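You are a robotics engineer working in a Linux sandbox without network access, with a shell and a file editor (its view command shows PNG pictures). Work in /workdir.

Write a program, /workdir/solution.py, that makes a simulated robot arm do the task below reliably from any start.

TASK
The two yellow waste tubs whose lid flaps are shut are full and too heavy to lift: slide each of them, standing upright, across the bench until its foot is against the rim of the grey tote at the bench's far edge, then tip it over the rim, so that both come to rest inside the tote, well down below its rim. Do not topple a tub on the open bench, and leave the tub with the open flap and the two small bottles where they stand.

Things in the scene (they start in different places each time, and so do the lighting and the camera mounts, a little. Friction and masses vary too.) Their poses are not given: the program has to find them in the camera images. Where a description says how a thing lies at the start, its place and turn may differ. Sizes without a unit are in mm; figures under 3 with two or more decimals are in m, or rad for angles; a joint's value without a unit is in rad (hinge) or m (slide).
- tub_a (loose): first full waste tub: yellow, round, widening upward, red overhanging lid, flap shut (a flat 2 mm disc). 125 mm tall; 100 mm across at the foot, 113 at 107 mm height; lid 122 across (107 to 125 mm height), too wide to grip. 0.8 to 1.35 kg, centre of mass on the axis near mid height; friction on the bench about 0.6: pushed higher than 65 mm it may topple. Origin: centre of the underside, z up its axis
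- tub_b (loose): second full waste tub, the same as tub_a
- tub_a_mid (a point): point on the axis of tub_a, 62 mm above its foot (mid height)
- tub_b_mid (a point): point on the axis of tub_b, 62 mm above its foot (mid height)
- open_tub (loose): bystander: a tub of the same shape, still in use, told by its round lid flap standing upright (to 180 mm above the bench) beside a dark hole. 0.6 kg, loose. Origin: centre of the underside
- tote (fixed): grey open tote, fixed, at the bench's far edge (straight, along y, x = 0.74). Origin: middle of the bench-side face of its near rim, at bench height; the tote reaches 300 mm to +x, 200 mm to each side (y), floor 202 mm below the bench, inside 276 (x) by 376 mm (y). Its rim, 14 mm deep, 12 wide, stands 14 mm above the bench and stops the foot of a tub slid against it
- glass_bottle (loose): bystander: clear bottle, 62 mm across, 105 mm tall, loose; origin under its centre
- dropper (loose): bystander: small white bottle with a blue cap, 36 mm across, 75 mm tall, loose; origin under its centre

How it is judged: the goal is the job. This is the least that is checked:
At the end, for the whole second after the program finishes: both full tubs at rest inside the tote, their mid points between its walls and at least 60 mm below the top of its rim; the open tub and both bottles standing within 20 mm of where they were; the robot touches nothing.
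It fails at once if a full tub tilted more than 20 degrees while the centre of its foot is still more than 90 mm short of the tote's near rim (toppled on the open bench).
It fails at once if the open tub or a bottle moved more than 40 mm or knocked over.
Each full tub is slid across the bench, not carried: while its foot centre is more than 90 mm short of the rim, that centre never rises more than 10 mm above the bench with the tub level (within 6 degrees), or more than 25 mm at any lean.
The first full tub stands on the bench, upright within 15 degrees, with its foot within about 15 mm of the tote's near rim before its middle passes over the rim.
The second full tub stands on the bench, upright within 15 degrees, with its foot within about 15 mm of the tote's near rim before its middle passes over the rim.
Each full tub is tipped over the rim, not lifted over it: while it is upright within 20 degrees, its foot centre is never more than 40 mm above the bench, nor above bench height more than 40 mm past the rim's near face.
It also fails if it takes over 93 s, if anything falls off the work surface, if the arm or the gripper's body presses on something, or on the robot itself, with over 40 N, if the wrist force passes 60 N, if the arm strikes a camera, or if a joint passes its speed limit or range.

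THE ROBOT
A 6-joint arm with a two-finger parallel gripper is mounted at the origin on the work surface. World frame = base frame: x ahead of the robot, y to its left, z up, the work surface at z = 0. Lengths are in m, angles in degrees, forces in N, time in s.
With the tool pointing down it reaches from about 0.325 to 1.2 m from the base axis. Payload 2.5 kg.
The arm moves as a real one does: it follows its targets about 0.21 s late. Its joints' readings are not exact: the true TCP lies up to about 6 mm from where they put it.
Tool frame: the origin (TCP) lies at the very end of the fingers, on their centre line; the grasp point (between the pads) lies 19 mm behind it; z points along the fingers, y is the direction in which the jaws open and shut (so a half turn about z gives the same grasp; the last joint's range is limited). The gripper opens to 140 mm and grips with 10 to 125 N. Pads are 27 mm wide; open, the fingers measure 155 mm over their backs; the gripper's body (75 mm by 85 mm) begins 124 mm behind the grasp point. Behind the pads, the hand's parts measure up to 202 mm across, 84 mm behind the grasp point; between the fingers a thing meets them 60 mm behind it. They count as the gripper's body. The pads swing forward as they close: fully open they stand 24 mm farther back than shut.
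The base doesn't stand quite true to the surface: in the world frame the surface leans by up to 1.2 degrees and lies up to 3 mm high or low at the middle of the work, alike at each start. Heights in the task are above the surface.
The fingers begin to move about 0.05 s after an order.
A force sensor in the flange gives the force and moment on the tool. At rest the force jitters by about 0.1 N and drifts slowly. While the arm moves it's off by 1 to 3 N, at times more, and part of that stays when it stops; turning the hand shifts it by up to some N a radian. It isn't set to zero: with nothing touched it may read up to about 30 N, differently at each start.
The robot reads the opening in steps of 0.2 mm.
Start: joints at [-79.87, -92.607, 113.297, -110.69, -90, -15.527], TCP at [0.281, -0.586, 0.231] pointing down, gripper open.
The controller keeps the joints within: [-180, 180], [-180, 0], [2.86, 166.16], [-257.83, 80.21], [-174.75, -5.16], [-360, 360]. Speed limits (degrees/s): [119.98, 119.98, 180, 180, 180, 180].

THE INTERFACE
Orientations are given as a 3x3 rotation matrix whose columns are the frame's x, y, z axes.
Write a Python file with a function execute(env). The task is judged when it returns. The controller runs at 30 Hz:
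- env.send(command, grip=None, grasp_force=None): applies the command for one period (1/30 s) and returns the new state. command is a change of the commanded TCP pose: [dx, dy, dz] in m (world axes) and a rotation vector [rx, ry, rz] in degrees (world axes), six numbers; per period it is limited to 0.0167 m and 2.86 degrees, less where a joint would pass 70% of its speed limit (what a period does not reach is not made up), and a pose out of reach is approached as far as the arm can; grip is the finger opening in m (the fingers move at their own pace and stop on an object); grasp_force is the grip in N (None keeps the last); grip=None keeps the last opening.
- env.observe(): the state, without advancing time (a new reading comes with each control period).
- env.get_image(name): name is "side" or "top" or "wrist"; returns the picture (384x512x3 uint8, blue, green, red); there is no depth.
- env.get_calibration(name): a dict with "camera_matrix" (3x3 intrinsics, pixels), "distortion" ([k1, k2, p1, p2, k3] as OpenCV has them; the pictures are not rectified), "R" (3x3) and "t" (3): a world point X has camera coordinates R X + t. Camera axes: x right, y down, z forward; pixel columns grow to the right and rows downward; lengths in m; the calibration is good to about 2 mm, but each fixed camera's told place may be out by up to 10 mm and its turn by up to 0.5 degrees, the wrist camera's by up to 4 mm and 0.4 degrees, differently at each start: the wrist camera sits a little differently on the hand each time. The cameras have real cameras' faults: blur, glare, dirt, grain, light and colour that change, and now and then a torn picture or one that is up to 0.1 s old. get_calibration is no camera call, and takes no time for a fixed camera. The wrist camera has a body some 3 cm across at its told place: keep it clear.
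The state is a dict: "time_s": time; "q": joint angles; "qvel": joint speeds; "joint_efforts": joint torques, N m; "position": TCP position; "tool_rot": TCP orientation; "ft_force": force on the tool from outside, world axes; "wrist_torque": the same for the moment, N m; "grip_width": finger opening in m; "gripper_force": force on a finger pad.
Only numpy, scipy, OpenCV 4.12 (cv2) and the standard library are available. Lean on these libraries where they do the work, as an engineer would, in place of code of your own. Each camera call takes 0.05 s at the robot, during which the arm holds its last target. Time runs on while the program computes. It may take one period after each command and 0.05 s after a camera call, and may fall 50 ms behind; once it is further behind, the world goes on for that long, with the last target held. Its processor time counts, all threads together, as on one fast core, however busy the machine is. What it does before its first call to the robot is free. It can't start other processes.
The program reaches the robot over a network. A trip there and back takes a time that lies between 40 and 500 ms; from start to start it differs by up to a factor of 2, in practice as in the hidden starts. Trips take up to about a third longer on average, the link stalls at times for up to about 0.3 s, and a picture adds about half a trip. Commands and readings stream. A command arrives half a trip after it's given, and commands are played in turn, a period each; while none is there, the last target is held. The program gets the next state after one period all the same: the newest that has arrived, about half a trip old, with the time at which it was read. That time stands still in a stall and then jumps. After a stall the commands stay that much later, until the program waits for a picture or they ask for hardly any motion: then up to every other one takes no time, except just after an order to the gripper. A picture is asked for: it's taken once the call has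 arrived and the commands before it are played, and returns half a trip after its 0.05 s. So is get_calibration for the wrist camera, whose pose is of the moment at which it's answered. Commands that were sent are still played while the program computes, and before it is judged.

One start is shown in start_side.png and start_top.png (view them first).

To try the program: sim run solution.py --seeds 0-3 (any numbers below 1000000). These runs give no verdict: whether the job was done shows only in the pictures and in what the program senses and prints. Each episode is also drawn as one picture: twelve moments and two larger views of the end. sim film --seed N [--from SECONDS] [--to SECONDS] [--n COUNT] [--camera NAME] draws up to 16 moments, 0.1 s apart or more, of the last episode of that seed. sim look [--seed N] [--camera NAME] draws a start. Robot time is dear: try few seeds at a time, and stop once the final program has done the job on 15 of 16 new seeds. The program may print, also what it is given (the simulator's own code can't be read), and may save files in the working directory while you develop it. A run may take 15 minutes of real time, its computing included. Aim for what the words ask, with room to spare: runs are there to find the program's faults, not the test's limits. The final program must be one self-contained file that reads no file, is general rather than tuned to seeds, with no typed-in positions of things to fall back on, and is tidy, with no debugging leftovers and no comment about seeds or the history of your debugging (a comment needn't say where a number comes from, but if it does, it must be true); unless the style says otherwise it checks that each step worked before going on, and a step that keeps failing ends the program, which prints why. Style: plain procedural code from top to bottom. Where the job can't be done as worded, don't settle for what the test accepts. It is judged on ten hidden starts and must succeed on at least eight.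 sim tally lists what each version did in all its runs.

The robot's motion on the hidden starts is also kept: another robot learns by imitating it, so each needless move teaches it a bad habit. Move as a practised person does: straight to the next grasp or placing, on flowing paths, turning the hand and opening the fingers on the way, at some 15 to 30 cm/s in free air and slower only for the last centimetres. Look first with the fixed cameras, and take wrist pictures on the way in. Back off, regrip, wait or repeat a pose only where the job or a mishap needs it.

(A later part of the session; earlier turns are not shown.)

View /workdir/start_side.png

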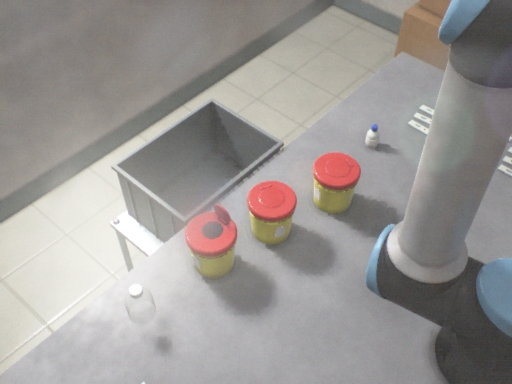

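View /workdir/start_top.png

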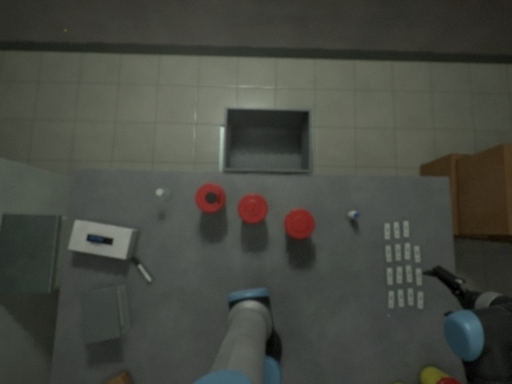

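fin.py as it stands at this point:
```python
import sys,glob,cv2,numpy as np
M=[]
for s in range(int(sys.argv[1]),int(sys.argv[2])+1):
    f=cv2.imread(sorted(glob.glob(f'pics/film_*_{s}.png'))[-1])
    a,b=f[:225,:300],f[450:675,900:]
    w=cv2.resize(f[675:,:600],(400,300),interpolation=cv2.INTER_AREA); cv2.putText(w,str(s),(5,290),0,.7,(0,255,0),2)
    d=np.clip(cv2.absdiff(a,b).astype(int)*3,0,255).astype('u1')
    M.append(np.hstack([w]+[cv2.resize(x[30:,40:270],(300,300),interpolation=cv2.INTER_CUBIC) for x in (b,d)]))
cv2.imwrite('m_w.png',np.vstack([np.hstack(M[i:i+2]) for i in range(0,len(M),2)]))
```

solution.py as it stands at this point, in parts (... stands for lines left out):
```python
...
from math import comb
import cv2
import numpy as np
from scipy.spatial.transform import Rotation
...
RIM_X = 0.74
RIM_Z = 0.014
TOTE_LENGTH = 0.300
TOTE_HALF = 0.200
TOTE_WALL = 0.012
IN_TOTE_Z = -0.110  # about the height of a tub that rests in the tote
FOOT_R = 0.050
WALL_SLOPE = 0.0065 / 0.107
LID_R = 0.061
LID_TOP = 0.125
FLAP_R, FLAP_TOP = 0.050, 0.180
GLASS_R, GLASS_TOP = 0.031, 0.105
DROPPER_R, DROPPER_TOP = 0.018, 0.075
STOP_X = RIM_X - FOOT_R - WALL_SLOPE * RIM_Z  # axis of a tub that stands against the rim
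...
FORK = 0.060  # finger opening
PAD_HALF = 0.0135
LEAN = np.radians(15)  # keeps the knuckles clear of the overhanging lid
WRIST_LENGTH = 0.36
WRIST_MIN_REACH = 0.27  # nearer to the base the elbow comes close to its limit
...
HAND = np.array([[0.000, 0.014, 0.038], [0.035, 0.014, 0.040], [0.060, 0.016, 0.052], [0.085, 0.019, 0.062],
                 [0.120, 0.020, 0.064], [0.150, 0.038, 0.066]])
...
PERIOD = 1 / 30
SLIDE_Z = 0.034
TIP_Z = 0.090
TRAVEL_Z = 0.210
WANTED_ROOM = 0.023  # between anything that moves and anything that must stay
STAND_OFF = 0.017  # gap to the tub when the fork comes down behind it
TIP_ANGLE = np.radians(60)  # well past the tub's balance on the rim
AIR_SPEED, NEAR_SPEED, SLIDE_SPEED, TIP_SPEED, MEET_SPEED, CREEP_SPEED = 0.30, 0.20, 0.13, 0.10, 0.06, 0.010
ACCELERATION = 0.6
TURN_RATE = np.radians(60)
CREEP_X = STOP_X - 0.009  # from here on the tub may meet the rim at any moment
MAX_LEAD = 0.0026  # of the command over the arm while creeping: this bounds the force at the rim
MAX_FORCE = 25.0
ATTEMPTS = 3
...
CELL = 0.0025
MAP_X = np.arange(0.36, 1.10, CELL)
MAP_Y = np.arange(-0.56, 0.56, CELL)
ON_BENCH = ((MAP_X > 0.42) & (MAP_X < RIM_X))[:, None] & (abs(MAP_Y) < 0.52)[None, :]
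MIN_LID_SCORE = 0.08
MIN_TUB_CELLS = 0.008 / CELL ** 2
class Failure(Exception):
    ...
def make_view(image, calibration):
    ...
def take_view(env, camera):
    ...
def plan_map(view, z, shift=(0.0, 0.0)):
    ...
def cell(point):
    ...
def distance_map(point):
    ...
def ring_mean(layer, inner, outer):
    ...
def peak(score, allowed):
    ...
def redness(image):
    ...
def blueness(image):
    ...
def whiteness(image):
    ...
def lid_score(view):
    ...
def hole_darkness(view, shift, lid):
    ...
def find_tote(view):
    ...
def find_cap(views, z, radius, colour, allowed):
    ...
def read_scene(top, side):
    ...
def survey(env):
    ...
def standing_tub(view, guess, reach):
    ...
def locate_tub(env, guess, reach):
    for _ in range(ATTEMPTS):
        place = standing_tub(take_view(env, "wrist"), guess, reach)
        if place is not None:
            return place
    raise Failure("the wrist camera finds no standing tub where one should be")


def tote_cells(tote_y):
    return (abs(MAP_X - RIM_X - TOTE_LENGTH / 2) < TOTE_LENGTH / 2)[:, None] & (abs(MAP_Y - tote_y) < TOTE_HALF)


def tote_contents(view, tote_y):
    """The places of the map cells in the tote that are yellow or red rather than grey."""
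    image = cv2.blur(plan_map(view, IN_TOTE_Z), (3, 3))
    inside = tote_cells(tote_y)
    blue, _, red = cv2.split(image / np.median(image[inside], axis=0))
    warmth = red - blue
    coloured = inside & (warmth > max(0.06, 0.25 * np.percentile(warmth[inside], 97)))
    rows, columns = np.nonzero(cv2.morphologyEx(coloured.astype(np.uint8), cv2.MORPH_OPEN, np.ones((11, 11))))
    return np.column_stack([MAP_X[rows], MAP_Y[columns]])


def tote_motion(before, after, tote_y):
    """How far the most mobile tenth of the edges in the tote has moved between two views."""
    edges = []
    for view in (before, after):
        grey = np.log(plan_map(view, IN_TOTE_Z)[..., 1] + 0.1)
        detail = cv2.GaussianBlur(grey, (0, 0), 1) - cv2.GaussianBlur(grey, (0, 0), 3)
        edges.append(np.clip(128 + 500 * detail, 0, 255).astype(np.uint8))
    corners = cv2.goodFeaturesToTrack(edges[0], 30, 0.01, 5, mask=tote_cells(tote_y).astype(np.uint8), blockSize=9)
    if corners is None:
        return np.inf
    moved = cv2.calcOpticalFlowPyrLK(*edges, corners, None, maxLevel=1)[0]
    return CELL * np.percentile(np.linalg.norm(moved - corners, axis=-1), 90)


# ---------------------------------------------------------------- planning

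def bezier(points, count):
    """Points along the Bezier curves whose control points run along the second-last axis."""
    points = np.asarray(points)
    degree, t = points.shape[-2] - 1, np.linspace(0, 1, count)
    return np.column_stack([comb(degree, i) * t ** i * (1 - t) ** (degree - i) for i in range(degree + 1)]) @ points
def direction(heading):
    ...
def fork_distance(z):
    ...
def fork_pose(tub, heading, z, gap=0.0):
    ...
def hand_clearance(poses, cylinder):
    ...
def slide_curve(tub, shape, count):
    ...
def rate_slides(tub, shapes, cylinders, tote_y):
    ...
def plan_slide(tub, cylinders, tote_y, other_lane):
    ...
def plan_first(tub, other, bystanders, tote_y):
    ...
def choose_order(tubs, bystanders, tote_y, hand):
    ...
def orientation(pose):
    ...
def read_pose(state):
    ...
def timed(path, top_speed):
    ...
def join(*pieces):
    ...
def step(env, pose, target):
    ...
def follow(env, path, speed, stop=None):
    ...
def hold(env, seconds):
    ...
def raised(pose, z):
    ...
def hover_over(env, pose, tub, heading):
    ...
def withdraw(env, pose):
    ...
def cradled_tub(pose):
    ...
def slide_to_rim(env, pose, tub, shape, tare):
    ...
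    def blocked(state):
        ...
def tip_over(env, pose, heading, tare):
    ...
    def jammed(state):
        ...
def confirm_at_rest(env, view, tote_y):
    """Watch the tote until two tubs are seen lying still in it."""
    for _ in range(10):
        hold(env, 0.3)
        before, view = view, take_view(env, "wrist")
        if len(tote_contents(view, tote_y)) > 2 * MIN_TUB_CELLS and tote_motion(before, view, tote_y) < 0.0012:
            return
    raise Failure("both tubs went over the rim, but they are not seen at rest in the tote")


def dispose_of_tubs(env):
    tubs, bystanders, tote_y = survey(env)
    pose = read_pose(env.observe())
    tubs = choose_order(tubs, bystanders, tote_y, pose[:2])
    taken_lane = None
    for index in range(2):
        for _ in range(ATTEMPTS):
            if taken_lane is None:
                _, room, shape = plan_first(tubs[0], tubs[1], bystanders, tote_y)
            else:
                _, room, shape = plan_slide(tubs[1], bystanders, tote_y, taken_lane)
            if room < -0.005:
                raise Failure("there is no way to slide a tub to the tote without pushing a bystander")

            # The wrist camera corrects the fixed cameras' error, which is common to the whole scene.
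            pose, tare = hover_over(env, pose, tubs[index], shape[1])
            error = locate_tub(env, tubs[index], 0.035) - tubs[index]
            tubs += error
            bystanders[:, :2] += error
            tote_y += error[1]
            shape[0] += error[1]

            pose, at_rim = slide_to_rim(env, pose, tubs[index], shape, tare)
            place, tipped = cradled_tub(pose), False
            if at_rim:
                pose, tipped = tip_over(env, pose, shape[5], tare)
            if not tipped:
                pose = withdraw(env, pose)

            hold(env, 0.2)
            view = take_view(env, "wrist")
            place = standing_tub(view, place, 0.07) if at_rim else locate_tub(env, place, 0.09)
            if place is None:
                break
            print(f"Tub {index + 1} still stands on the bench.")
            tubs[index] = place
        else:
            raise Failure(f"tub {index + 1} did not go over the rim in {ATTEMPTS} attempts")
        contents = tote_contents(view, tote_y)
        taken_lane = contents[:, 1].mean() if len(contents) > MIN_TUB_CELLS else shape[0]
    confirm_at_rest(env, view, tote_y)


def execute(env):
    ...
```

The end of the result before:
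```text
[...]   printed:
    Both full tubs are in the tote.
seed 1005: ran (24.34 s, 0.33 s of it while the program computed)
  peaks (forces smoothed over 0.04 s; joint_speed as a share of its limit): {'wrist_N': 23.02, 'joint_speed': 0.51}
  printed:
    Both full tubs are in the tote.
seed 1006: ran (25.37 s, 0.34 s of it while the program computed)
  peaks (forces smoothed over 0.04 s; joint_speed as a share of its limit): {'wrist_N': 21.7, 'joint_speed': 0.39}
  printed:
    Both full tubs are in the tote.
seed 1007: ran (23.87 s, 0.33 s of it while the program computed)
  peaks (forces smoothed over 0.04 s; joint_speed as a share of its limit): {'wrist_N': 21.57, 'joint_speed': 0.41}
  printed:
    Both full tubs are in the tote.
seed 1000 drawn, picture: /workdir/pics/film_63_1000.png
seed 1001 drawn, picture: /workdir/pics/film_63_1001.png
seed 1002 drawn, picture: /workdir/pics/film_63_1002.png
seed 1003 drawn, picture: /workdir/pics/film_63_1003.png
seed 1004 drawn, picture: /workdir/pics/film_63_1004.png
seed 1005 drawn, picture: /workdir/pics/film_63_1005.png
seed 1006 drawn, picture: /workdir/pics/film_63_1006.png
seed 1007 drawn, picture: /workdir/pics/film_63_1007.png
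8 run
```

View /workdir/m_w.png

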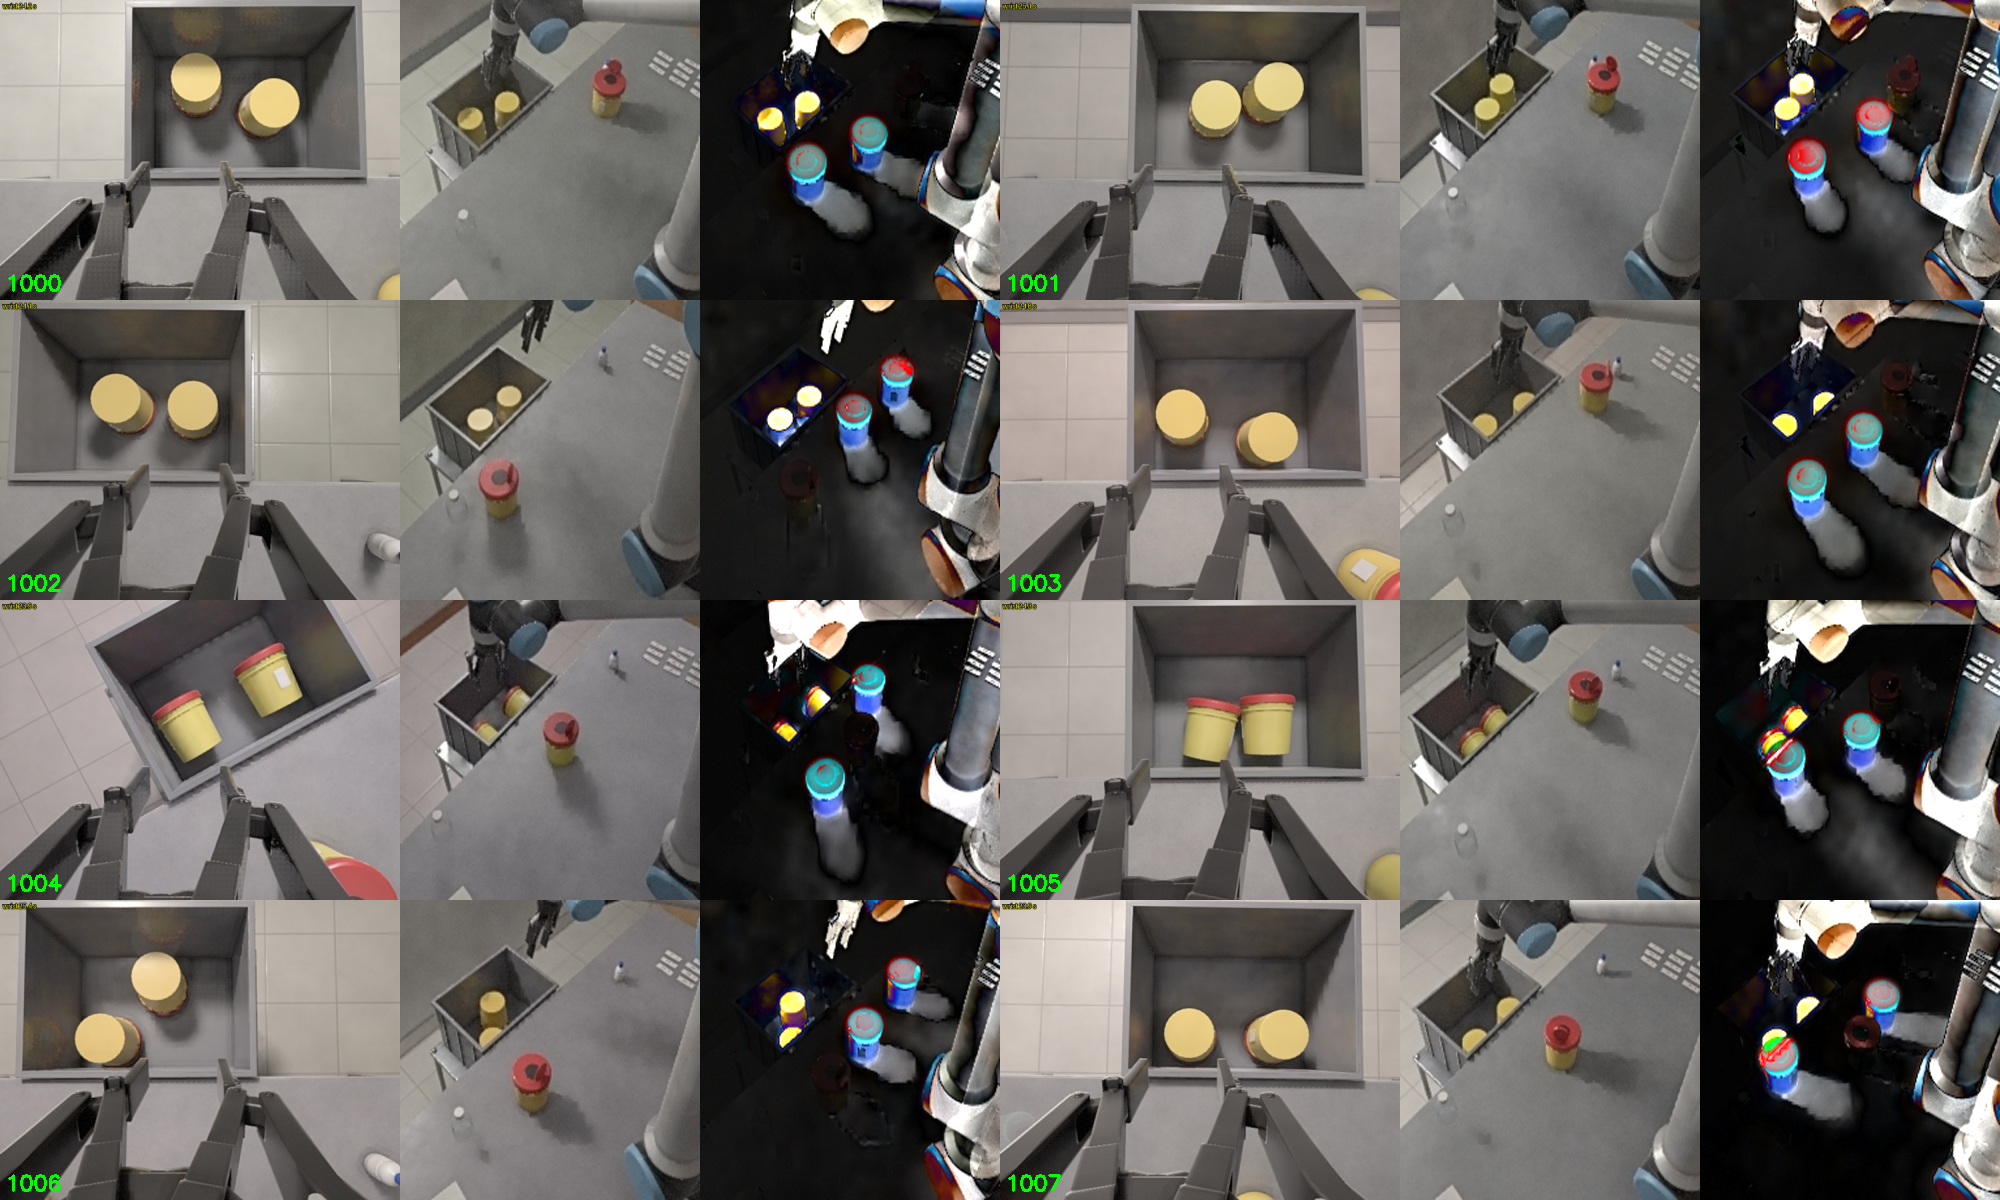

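```bash
cd /workdir; sim run solution.py --seeds 1008-1015 | grep -v picture; python fin.py 1008 1015; sim tally
```

View /workdir/m_w.png

```text
seed 1008: ran (29.56 s, 0.33 s of it while the program computed)
  peaks (forces smoothed over 0.04 s; joint_speed as a share of its limit): {'wrist_N': 22.8, 'joint_speed': 0.4}
  printed:
    Stopped: both tubs went over the rim, but they are not seen at rest in the tote.
seed 1009: ran (23.47 s, 0.33 s of it while the program computed)
  peaks (forces smoothed over 0.04 s; joint_speed as a share of its limit): {'wrist_N': 26.19, 'joint_speed': 0.51}
  printed:
    Both full tubs are in the tote.
seed 1010: ran (24.95 s, 0.33 s of it while the program computed)
  peaks (forces smoothed over 0.04 s; joint_speed as a share of its limit): {'wrist_N': 26.9, 'joint_speed': 0.41}
  printed:
    Both full tubs are in the tote.
seed 1011: ran (25.35 s, 0.34 s of it while the program computed)
  peaks (forces smoothed over 0.04 s; joint_speed as a share of its limit): {'wrist_N': 35.24, 'joint_speed': 0.4}
  printed:
    Both full tubs are in the tote.
seed 1012: ran (23.15 s, 0.31 s of it while the program computed)
  peaks (forces smoothed over 0.04 s; joint_speed as a share of its limit): {'wrist_N': 24.73, 'joint_speed': 0.43}
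  printed:
    Both full tubs are in the tote.
seed 1013: ran (28.22 s, 0.31 s of it while the program computed)
  peaks (forces smoothed over 0.04 s; joint_speed as a share of its limit): {'wrist_N': 22.3, 'joint_speed': 0.38}
  printed:
    Stopped: both tubs went over the rim, but they are not seen at rest in the tote.
seed 1014: ran (24.44 s, 0.34 s of it while the program computed)
  peaks (forces smoothed over 0.04 s; joint_speed as a share of its limit): {'wrist_N': 24.11, 'joint_speed': 0.38}
  printed:
    Both full tubs are in the tote.
seed 1015: ran (25.37 s, 0.33 s of it while the program computed)
  peaks (forces smoothed over 0.04 s; joint_speed as a share of its limit): {'wrist_N': 27.41, 'joint_speed': 0.38}
  printed:
    Both full tubs are in the tote.
8 run
version 1, probe.py: 12 runs, on seeds 0-11; peak wrist force 0 N, highest fall 0 mm
version 2, probe.py: 24 runs, on seeds 12-35; peak wrist force 0 N, highest fall 0 mm
version 3, dev.py: 1 runs, on seeds 0; peak wrist force 61 N, highest fall 156 mm
version 4, dev.py: 1 runs, on seeds 0; peak wrist force 36 N, highest fall 170 mm
version 5, dev.py: 4 runs, on seeds 1-4; peak wrist force 27 N, highest fall 181 mm
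version 6, dev.py: 6 runs, on seeds 16-19,26-27; peak wrist force 30 N, highest fall 176 mm
version 7, dev.py: 6 runs, on seeds 2,5-8,34; peak wrist force 32 N, highest fall 176 mm
version 8, dev_fault.py: 1 runs, on seeds 9; peak wrist force 23 N, highest fall 159 mm
version 9, solution.py as it stands: 16 runs, on seeds 1000-1015; peak wrist force 35 N, highest fall 173 mm
```

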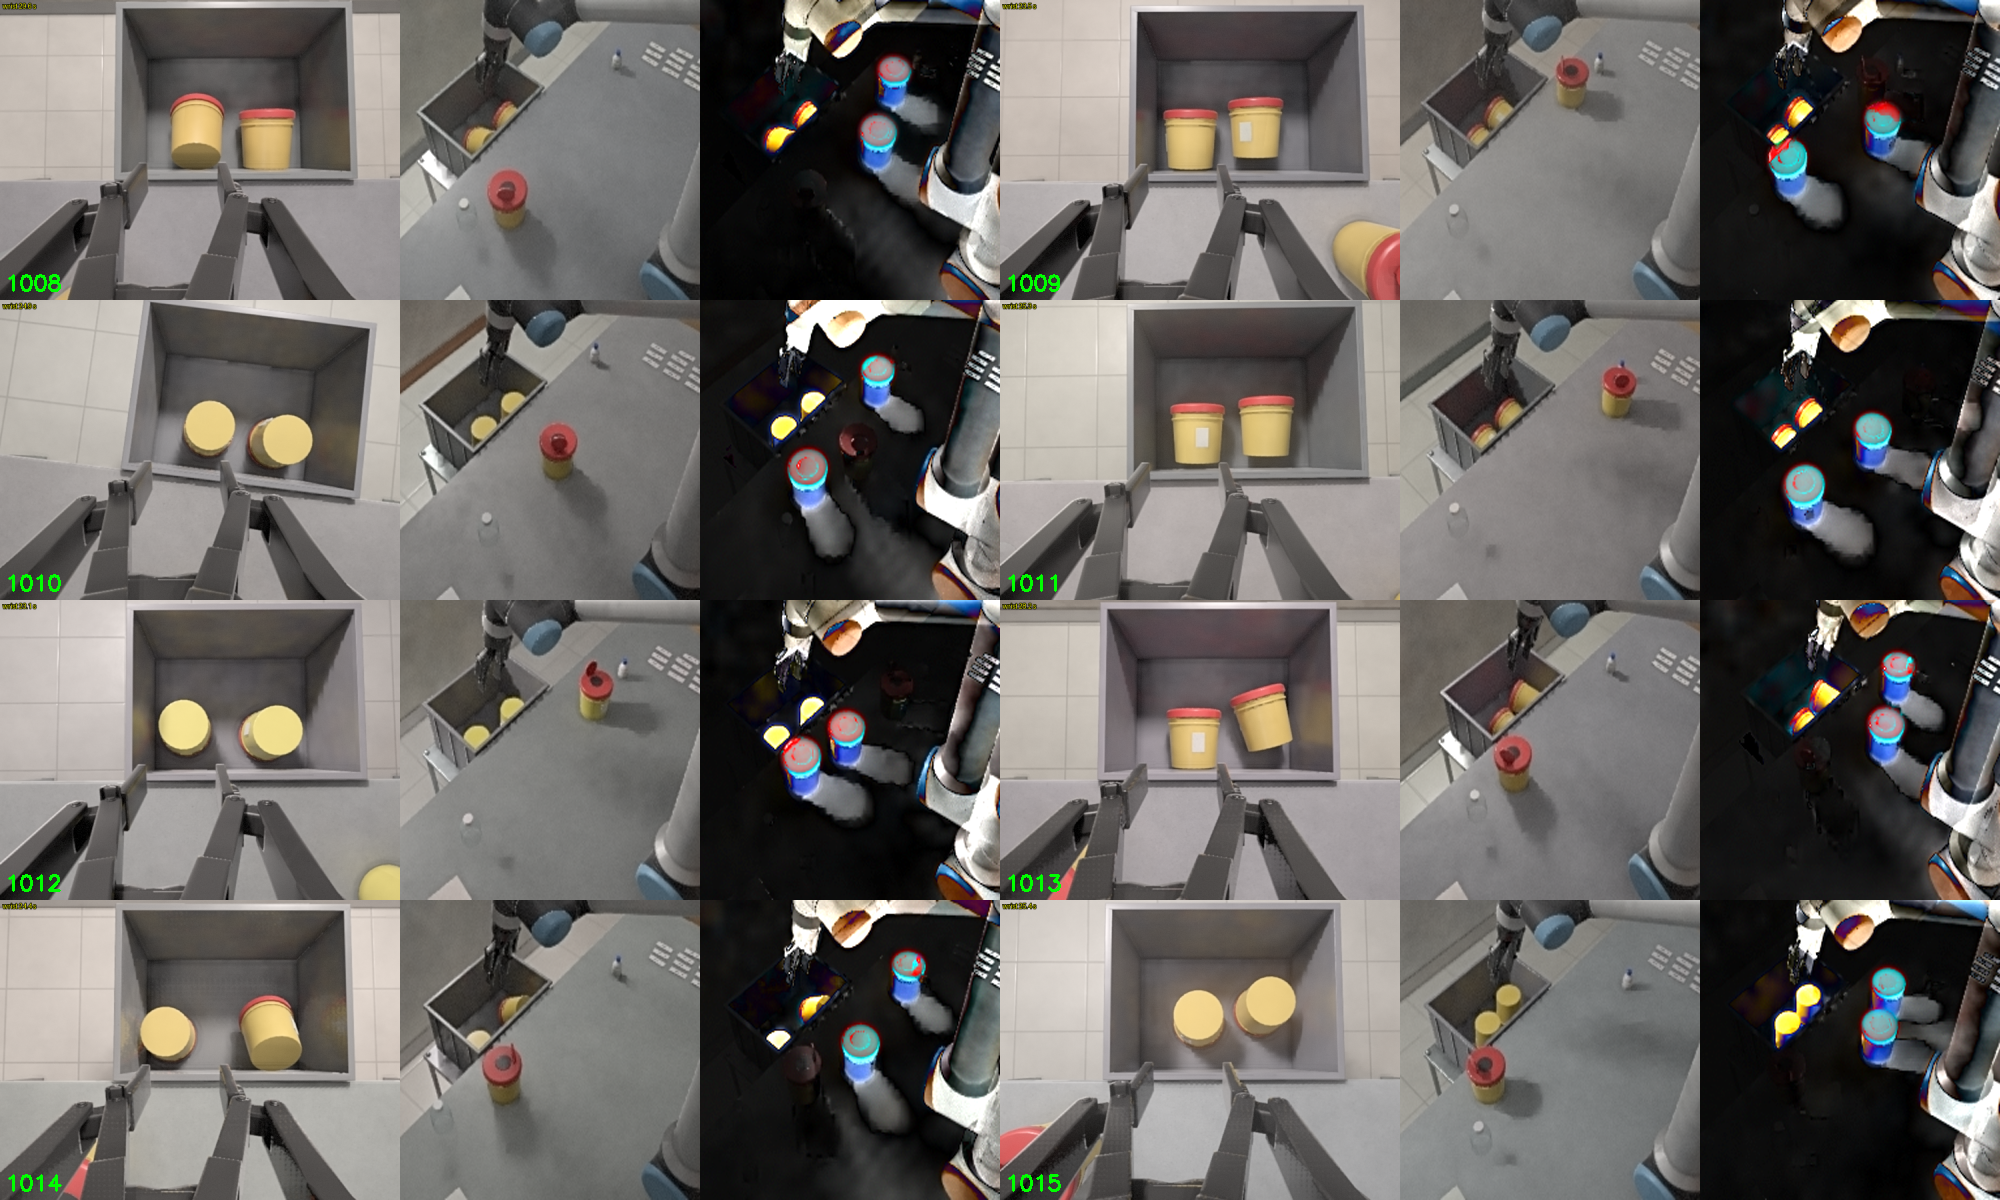

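```bash
cd /workdir; sim film --seed 1008 --from 24 --to 29.5 --n 12 --camera wrist; sim film --seed 1013 --from 22.7 --to 28.2 --n 12 --camera wrist; python - <<'E'
import cv2,glob,numpy as np
for s in (1008,1013):
    f=cv2.imread(sorted(glob.glob(f'pics/part_*_{s}.png'))[-1]); h,w=f.shape[0]//3,f.shape[1]//4
    for i in range(12):
        t=f[i//4*h:(i//4+1)*h,i%4*w:(i%4+1)*w].astype(int); m=((t[...,2]-t[...,0])>45).astype('u1'); m[:20]=0; m[int(.62*h):]=0
        N,L,S,C=cv2.connectedComponentsWithStats(m); print(s,i,sorted([(round(float(C[k,0]),2),round(float(C[k,1]),2),int(S[k,4])) for k in range(1,N) if S[k,4]>300]))
E
cat solution.py wrap.py > dev.py; sim run dev.py --seeds 1008,1013 | grep -v picture
cat > w4.py <<'E'
import pickle,glob,sys
from solution import *
M=[]
for f in sorted(glob.glob('data/r_*'))[-2:]:
    d=pickle.load(open(f,'rb')); W=[m for m in d['im'] if m[0]=='wrist']
    ty=read_scene(*[make_view(m[1],m[2]) for m in d['im'][:2]])[2]
    V=[make_view(m[1],m[2]) for m in W[3:]]
    print(f[-10:-4],['%.1f/%.3f'%(1000*tote_motion(a,b,ty),len(tote_contents(b,ty))*CELL**2) for a,b in zip(V,V[1:])])
    M.append(np.hstack([m[1] for m in W[-3:]]))
cv2.imwrite('m_w.png',np.vstack(M))
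E
python w4.py
```

View /workdir/m_w.png

```text
picture: /workdir/pics/part_2_1008.png
picture: /workdir/pics/part_3_1013.png
1008 0 [(147.28, 95.93, 1907), (199.9, 102.79, 1699)]
1008 1 [(147.29, 95.94, 1906), (199.9, 102.78, 1701)]
1008 2 [(147.28, 95.93, 1907), (199.9, 102.78, 1701)]
1008 3 [(147.28, 95.93, 1907), (199.91, 102.78, 1700)]
1008 4 [(147.28, 95.93, 1907), (199.91, 102.76, 1700)]
1008 5 [(147.3, 95.94, 1907), (199.89, 102.78, 1699)]
1008 6 [(147.28, 95.93, 1907), (199.9, 102.78, 1701)]
1008 7 [(147.29, 95.93, 1908), (199.88, 102.79, 1700)]
1008 8 [(147.28, 95.93, 1907), (199.9, 102.78, 1701)]
1008 9 [(147.28, 95.93, 1907), (199.91, 102.78, 1700)]
1008 10 [(147.29, 95.93, 1908), (199.88, 102.79, 1700)]
1008 11 [(147.29, 95.93, 1908), (199.9, 102.78, 1701)]
1013 0 [(145.06, 101.99, 1573), (197.39, 87.0, 1722)]
1013 1 [(145.05, 101.98, 1573), (197.37, 87.02, 1722)]
1013 2 [(145.06, 101.99, 1573), (197.37, 87.01, 1721)]
1013 3 [(145.05, 101.96, 1571), (197.39, 87.0, 1720)]
1013 4 [(145.06, 101.99, 1572), (197.37, 87.01, 1721)]
1013 5 [(145.06, 101.99, 1573), (197.39, 87.02, 1722)]
1013 6 [(145.05, 101.98, 1573), (197.38, 87.02, 1722)]
1013 7 [(145.06, 101.99, 1571), (197.38, 87.02, 1722)]
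1013 8 [(145.04, 101.97, 1572), (197.39, 87.0, 1720)]
1013 9 [(145.05, 101.98, 1573), (197.37, 86.99, 1720)]
1013 10 [(145.05, 101.98, 1571), (197.38, 87.0, 1721)]
1013 11 [(145.06, 101.99, 1571), (197.38, 86.99, 1719)]
seed 1008: ran (30.26 s, 0.33 s of it while the program computed)
  peaks (forces smoothed over 0.04 s; joint_speed as a share of its limit): {'wrist_N': 21.89, 'joint_speed': 0.4}
  printed:
    Stopped: both tubs went over the rim, but they are not seen at rest in the tote.
    data/r_1799221924668163016.pkl
seed 1013: ran (26.03 s, 0.33 s of it while the program computed)
  peaks (forces smoothed over 0.04 s; joint_speed as a share of its limit): {'wrist_N': 22.75, 'joint_speed': 0.38}
  printed:
    Both full tubs are in the tote.
    data/r_1799221922057413382.pkl
2 run
413382 ['23.8/0.027', '1.5/0.027', '1.4/0.027', '1.9/0.027', '0.9/0.027']
163016 ['57.9/0.026', '3.5/0.026', '5.3/0.026', '3.4/0.026', '2.0/0.026', '4.1/0.026', '2.2/0.026', '1.7/0.026', '1.4/0.026', '3.6/0.026']
```

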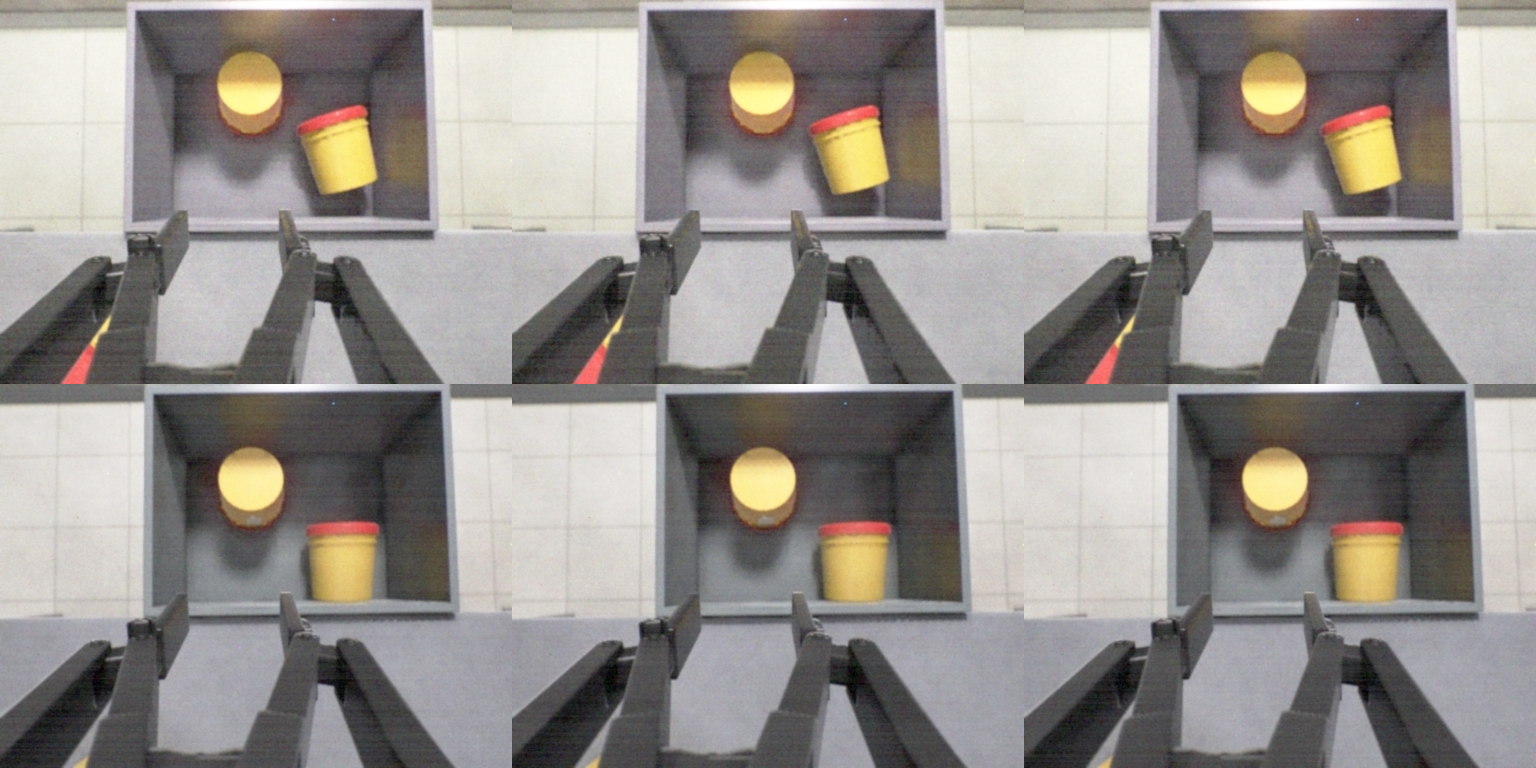

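```bash
cd /workdir; python - <<'E'
s=open('solution.py').read()
a=s.index("def tote_cells"); b=s.index("# ---------------------------------------------------------------- planning")
s=s[:a]+'''def tote_contents(view, tote_y):
    """A mask of the map cells in the tote that are yellow or red rather than grey."""
    image = cv2.blur(plan_map(view, IN_TOTE_Z), (3, 3))
    inside = (abs(MAP_X - RIM_X - TOTE_LENGTH / 2) < TOTE_LENGTH / 2)[:, None] & (abs(MAP_Y - tote_y) < TOTE_HALF)
    blue, _, red = cv2.split(image / np.median(image[inside], axis=0))
    warmth = red - blue
    coloured = inside & (warmth > max(0.06, 0.25 * np.percentile(warmth[inside], 97)))
    return cv2.morphologyEx(coloured.astype(np.uint8), cv2.MORPH_OPEN, np.ones((11, 11)))


def edge_motion(before, after, mask):
    """How far the most mobile fifth of the edges in a mask of the tote has moved between two views."""
    edges = []
    for view in (before, after):
        grey = np.log(plan_map(view, IN_TOTE_Z)[..., 1] + 0.3)
        detail = cv2.GaussianBlur(grey, (0, 0), 1) - cv2.GaussianBlur(grey, (0, 0), 3)
        edges.append(np.clip(128 + 500 * detail, 0, 255).astype(np.uint8))
    corners = cv2.goodFeaturesToTrack(edges[1], 30, 0.05, 5, mask=mask, blockSize=9)
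    if corners is None:
        return np.inf
    moved = cv2.calcOpticalFlowPyrLK(edges[1], edges[0], corners, None, maxLevel=1)[0]
    return CELL * np.percentile(np.linalg.norm(moved - corners, axis=-1), 80)


'''+s[b:]
s=s.replace('''        if len(tote_contents(view, tote_y)) > 2 * MIN_TUB_CELLS and tote_motion(before, view, tote_y) < 0.0012:
''','''        contents = tote_contents(view, tote_y)
        if contents.sum() > 2 * MIN_TUB_CELLS and edge_motion(before, view, contents) < 0.0012:
''')
s=s.replace('''        contents = tote_contents(view, tote_y)
        taken_lane = contents[:, 1].mean() if len(contents) > MIN_TUB_CELLS else shape[0]
''','''        columns = np.nonzero(tote_contents(view, tote_y))[1]
        taken_lane = MAP_Y[columns].mean() if len(columns) > MIN_TUB_CELLS else shape[0]
''')
open('solution.py','w').write(s)
E
cat > w3.py <<'E'
import pickle,glob,sys
from solution import *
for f in sorted(glob.glob('data/r_*')):
    d=pickle.load(open(f,'rb')); W=[m for m in d['im'] if m[0]=='wrist']
    if 'end' not in d: continue
    ty=read_scene(*[make_view(m[1],m[2]) for m in d['im'][:2]])[2]
    V=[make_view(m[1],m[2]) for m in W[3:]]+[make_view(*d['end']['wrist'])]
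    print(f[-10:-4],*['%.1f'%(1000*edge_motion(a,b,tote_contents(b,ty))) for a,b in zip(V,V[1:])])
E
python w3.py
```

```text
790058 24.6 0.1 0.1
850391 1.0 0.1
371412 0.5 0.1
094695 19.8 0.5 0.5 0.5 0.4 0.5 0.4 0.4 0.5 0.3 0.4 0.4 0.5 0.5 0.5 0.1
950199 6.6 0.1 0.0
545064 0.5 0.1
121351 0.9 0.1
311487 12.2 0.1 0.1
384936 16.6 1.8 0.3
230488 7.5 0.1 0.1
798707 13.2 0.2 0.1
964412 2.6 0.1 0.1
947263 inf inf inf inf 54.8 0.7 0.1
413382 31.1 0.6 0.5 0.5 0.4 0.5
163016 53.3 0.5 0.4 0.3 0.5 0.5 0.4 0.4 0.3 0.4 0.3
```

```bash
cd /workdir; sim run solution.py --seeds 2000-2007 | grep -v -e picture -e printed; python fin.py 2000 2007
```

View /workdir/m_w.png

```text
seed 2000: ran (24.8 s, 0.33 s of it while the program computed)
  peaks (forces smoothed over 0.04 s; joint_speed as a share of its limit): {'wrist_N': 19.64, 'joint_speed': 0.39}
    Both full tubs are in the tote.
seed 2001: ran (25.45 s, 0.34 s of it while the program computed)
  peaks (forces smoothed over 0.04 s; joint_speed as a share of its limit): {'wrist_N': 24.35, 'joint_speed': 0.32}
    Both full tubs are in the tote.
seed 2002: ran (24.66 s, 0.34 s of it while the program computed)
  peaks (forces smoothed over 0.04 s; joint_speed as a share of its limit): {'wrist_N': 23.27, 'joint_speed': 0.35}
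    Both full tubs are in the tote.
seed 2003: ran (25.48 s, 0.34 s of it while the program computed)
  peaks (forces smoothed over 0.04 s; joint_speed as a share of its limit): {'wrist_N': 23.82, 'joint_speed': 0.41}
    Both full tubs are in the tote.
seed 2004: ran (25.25 s, 0.33 s of it while the program computed)
  peaks (forces smoothed over 0.04 s; joint_speed as a share of its limit): {'wrist_N': 25.95, 'joint_speed': 0.44}
    Both full tubs are in the tote.
seed 2005: ran (23.62 s, 0.32 s of it while the program computed)
  peaks (forces smoothed over 0.04 s; joint_speed as a share of its limit): {'wrist_N': 25.37, 'joint_speed': 0.43}
    Both full tubs are in the tote.
seed 2006: ran (24.83 s, 0.33 s of it while the program computed)
  peaks (forces smoothed over 0.04 s; joint_speed as a share of its limit): {'wrist_N': 26.76, 'joint_speed': 0.39}
    Both full tubs are in the tote.
seed 2007: ran (23.43 s, 0.33 s of it while the program computed)
  peaks (forces smoothed over 0.04 s; joint_speed as a share of its limit): {'wrist_N': 21.74, 'joint_speed': 0.33}
    Both full tubs are in the tote.
8 run
```

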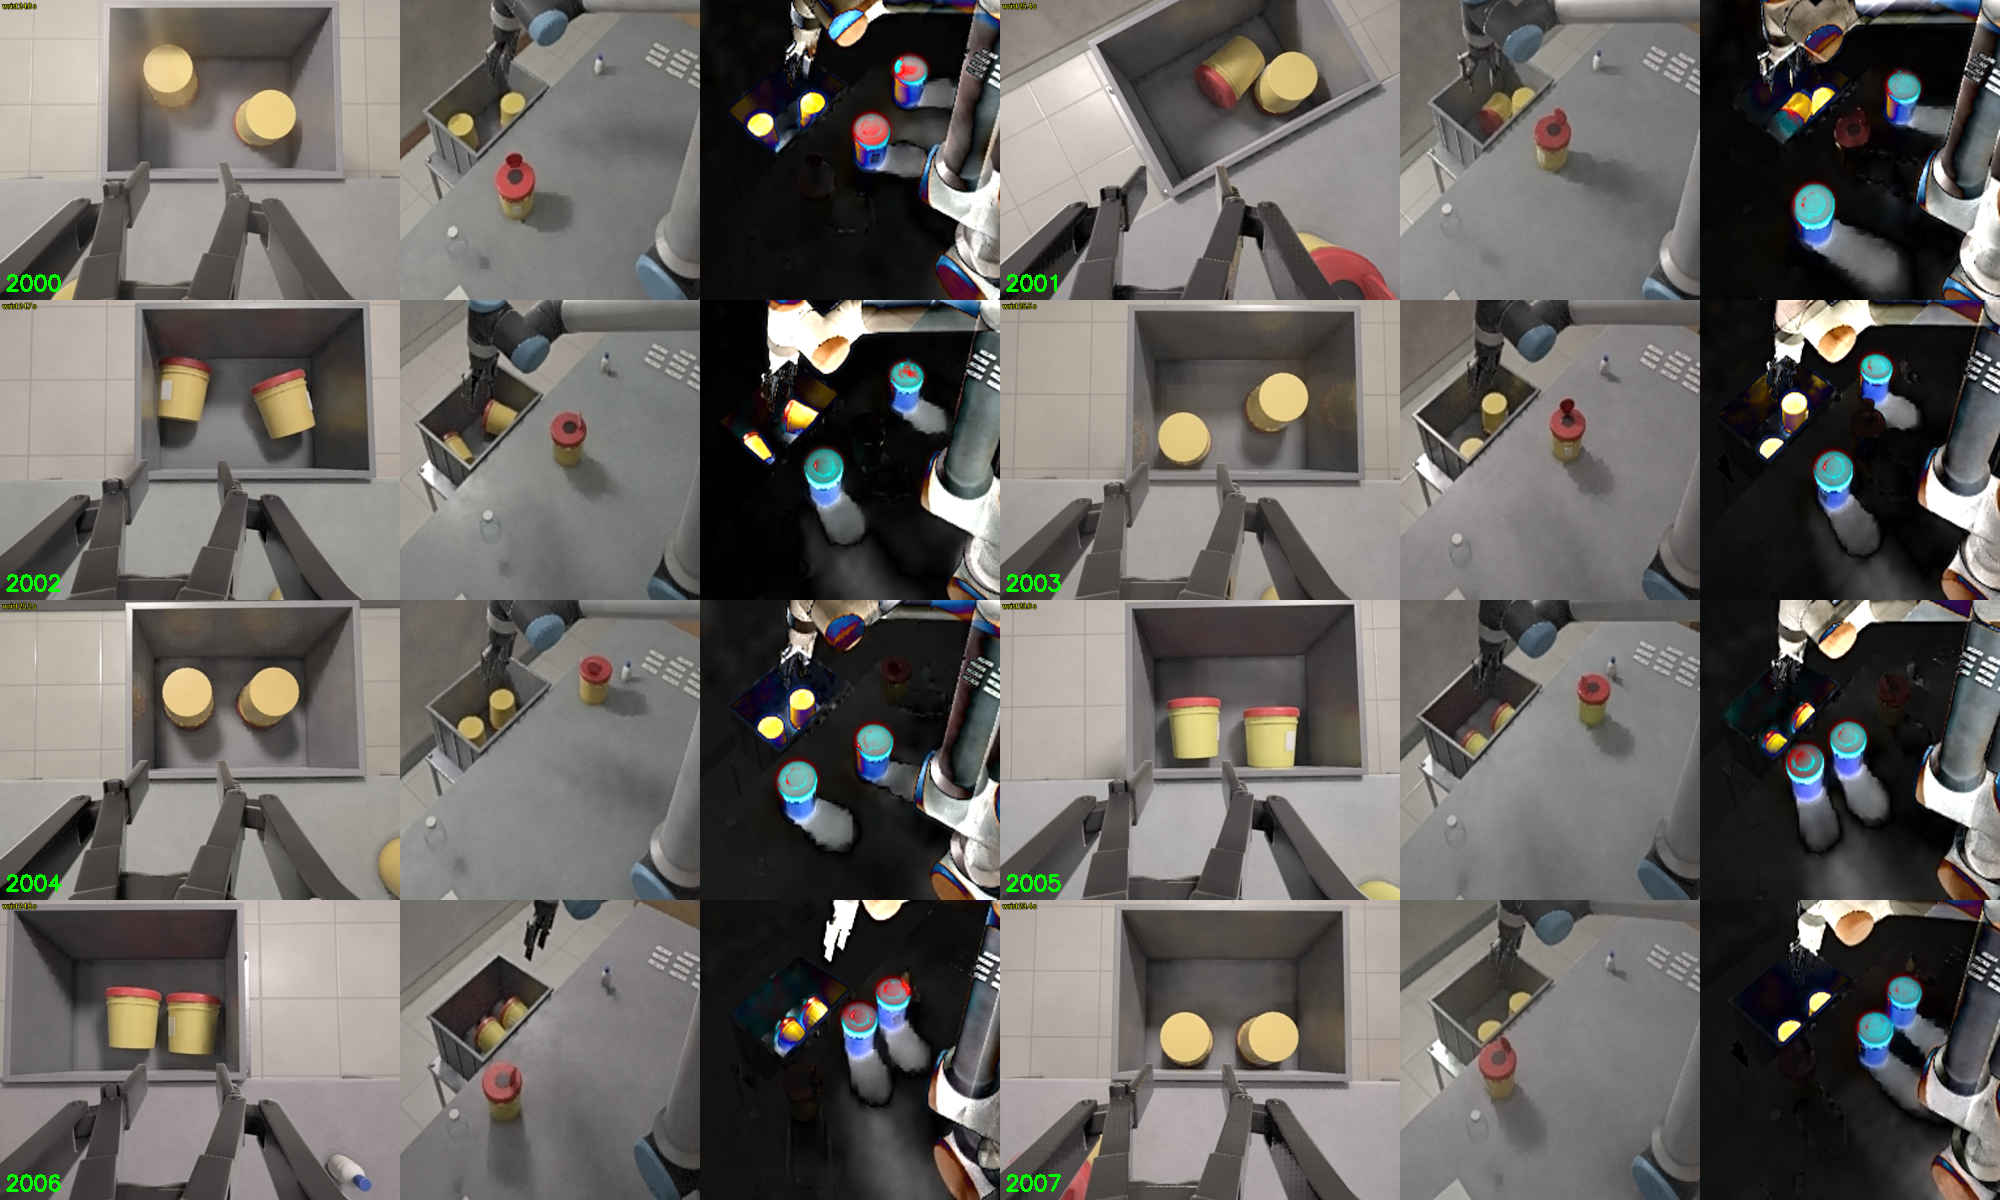

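```bash
cd /workdir; sim run solution.py --seeds 2008-2015 | grep -v -e picture -e printed; python fin.py 2008 2015; sim tally | tail -3; grep -n "print(" solution.py
```

View /workdir/m_w.png

```text
seed 2008: ran (24.57 s, 0.33 s of it while the program computed)
  peaks (forces smoothed over 0.04 s; joint_speed as a share of its limit): {'wrist_N': 27.04, 'joint_speed': 0.3}
    Both full tubs are in the tote.
seed 2009: ran (25.87 s, 0.35 s of it while the program computed)
  peaks (forces smoothed over 0.04 s; joint_speed as a share of its limit): {'wrist_N': 20.99, 'joint_speed': 0.42}
    Both full tubs are in the tote.
seed 2010: ran (24.15 s, 0.34 s of it while the program computed)
  peaks (forces smoothed over 0.04 s; joint_speed as a share of its limit): {'wrist_N': 23.84, 'joint_speed': 0.43}
    Both full tubs are in the tote.
seed 2011: ran (24.6 s, 0.34 s of it while the program computed)
  peaks (forces smoothed over 0.04 s; joint_speed as a share of its limit): {'wrist_N': 31.69, 'joint_speed': 0.46}
    Both full tubs are in the tote.
seed 2012: ran (23.82 s, 0.33 s of it while the program computed)
  peaks (forces smoothed over 0.04 s; joint_speed as a share of its limit): {'wrist_N': 25.62, 'joint_speed': 0.45}
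    Both full tubs are in the tote.
seed 2013: ran (23.57 s, 0.33 s of it while the program computed)
  peaks (forces smoothed over 0.04 s; joint_speed as a share of its limit): {'wrist_N': 27.05, 'joint_speed': 0.39}
    Both full tubs are in the tote.
seed 2014: ran (23.46 s, 0.33 s of it while the program computed)
  peaks (forces smoothed over 0.04 s; joint_speed as a share of its limit): {'wrist_N': 26.38, 'joint_speed': 0.39}
    Both full tubs are in the tote.
seed 2015: ran (25.84 s, 0.33 s of it while the program computed)
  peaks (forces smoothed over 0.04 s; joint_speed as a share of its limit): {'wrist_N': 22.9, 'joint_speed': 0.43}
    Both full tubs are in the tote.
8 run
version 9, solution.py: 16 runs, on seeds 1000-1015; peak wrist force 35 N, highest fall 173 mm
version 10, dev.py: 2 runs, on seeds 1008,1013; peak wrist force 23 N, highest fall 163 mm
version 11, solution.py as it stands: 16 runs, on seeds 2000-2015; peak wrist force 32 N, highest fall 179 mm
549:            print(f"Tub {index + 1} still stands on the bench.")
561:        print("Both full tubs are in the tote.")
563:        print(f"Stopped: {failure}.")
```

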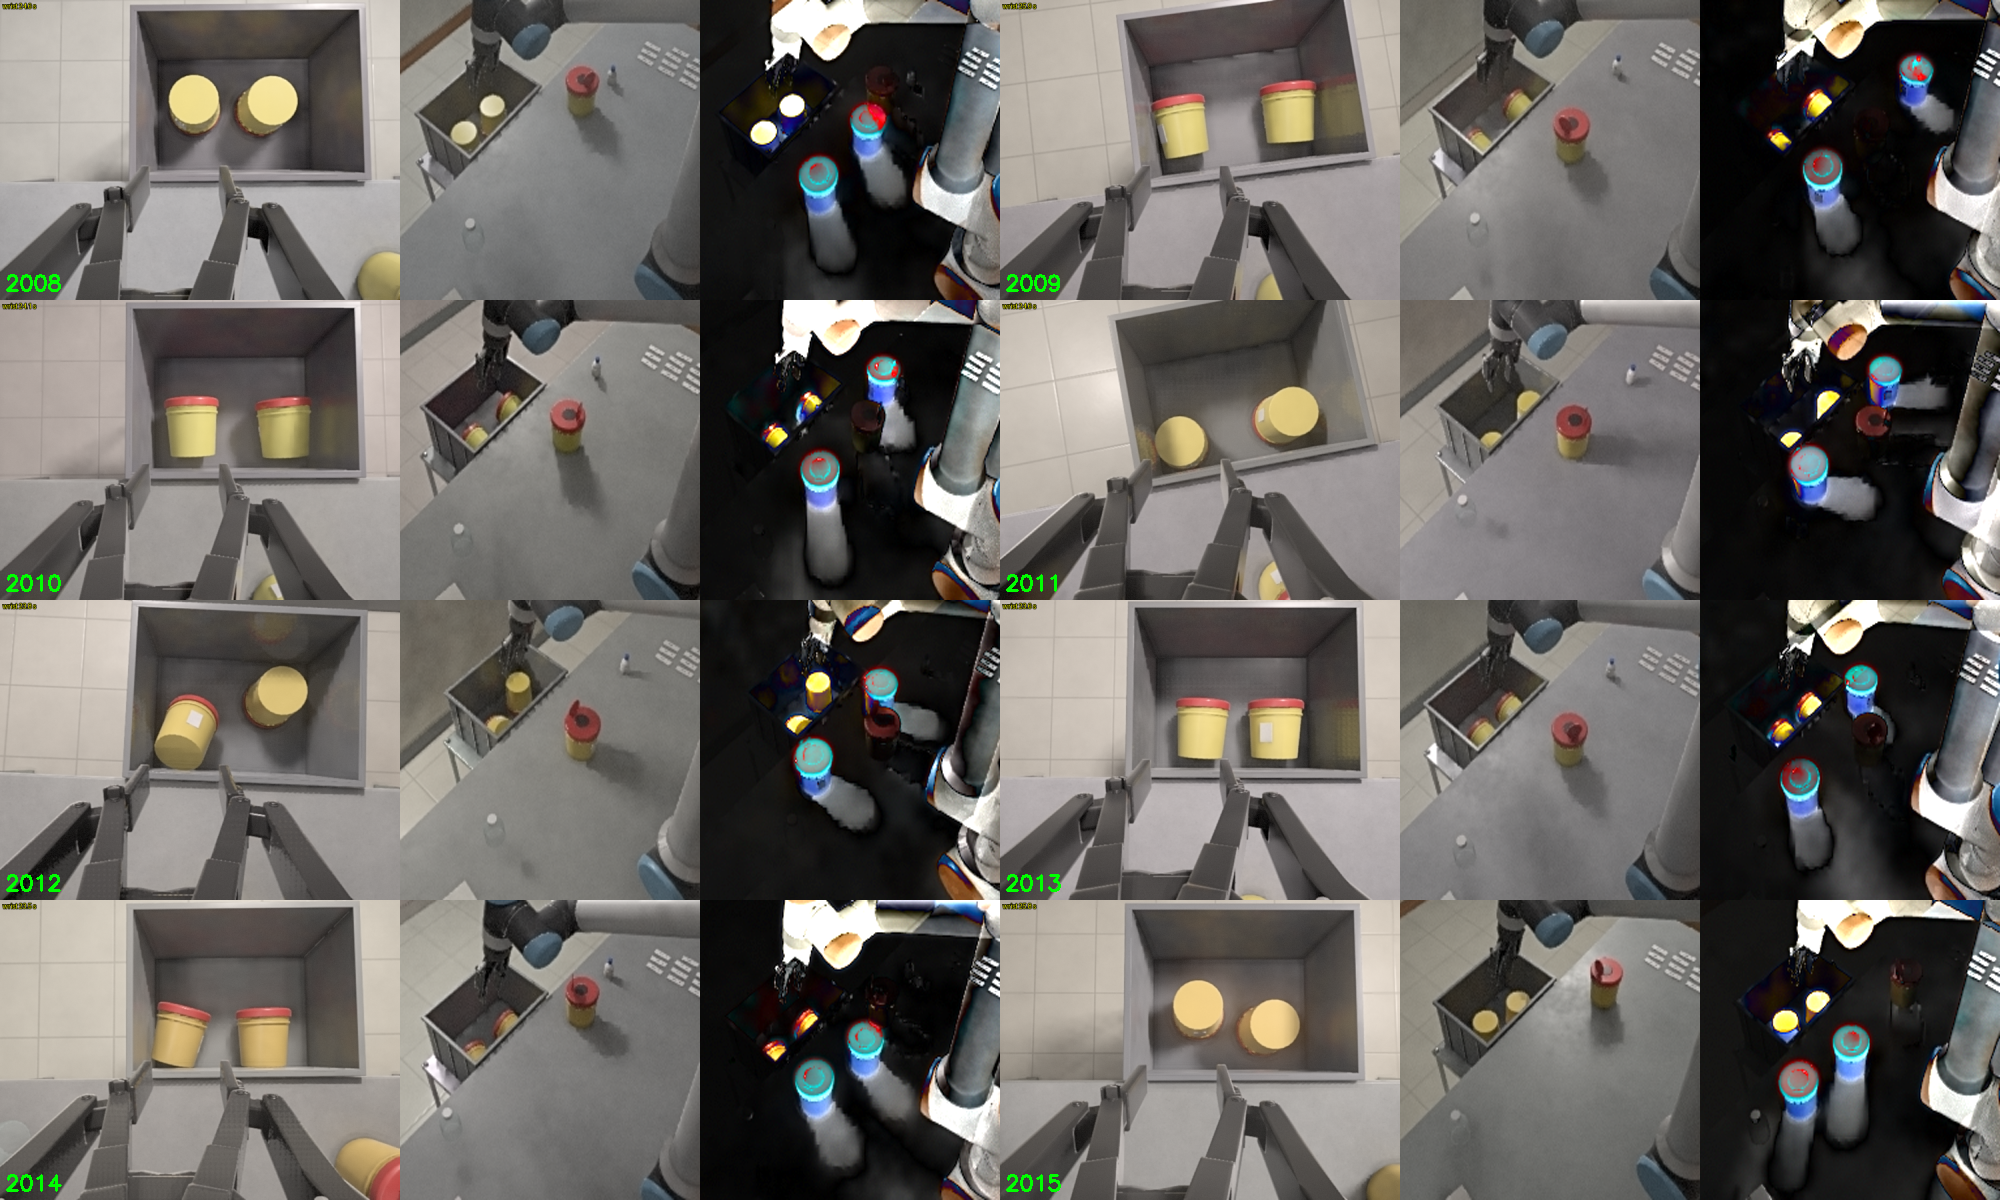

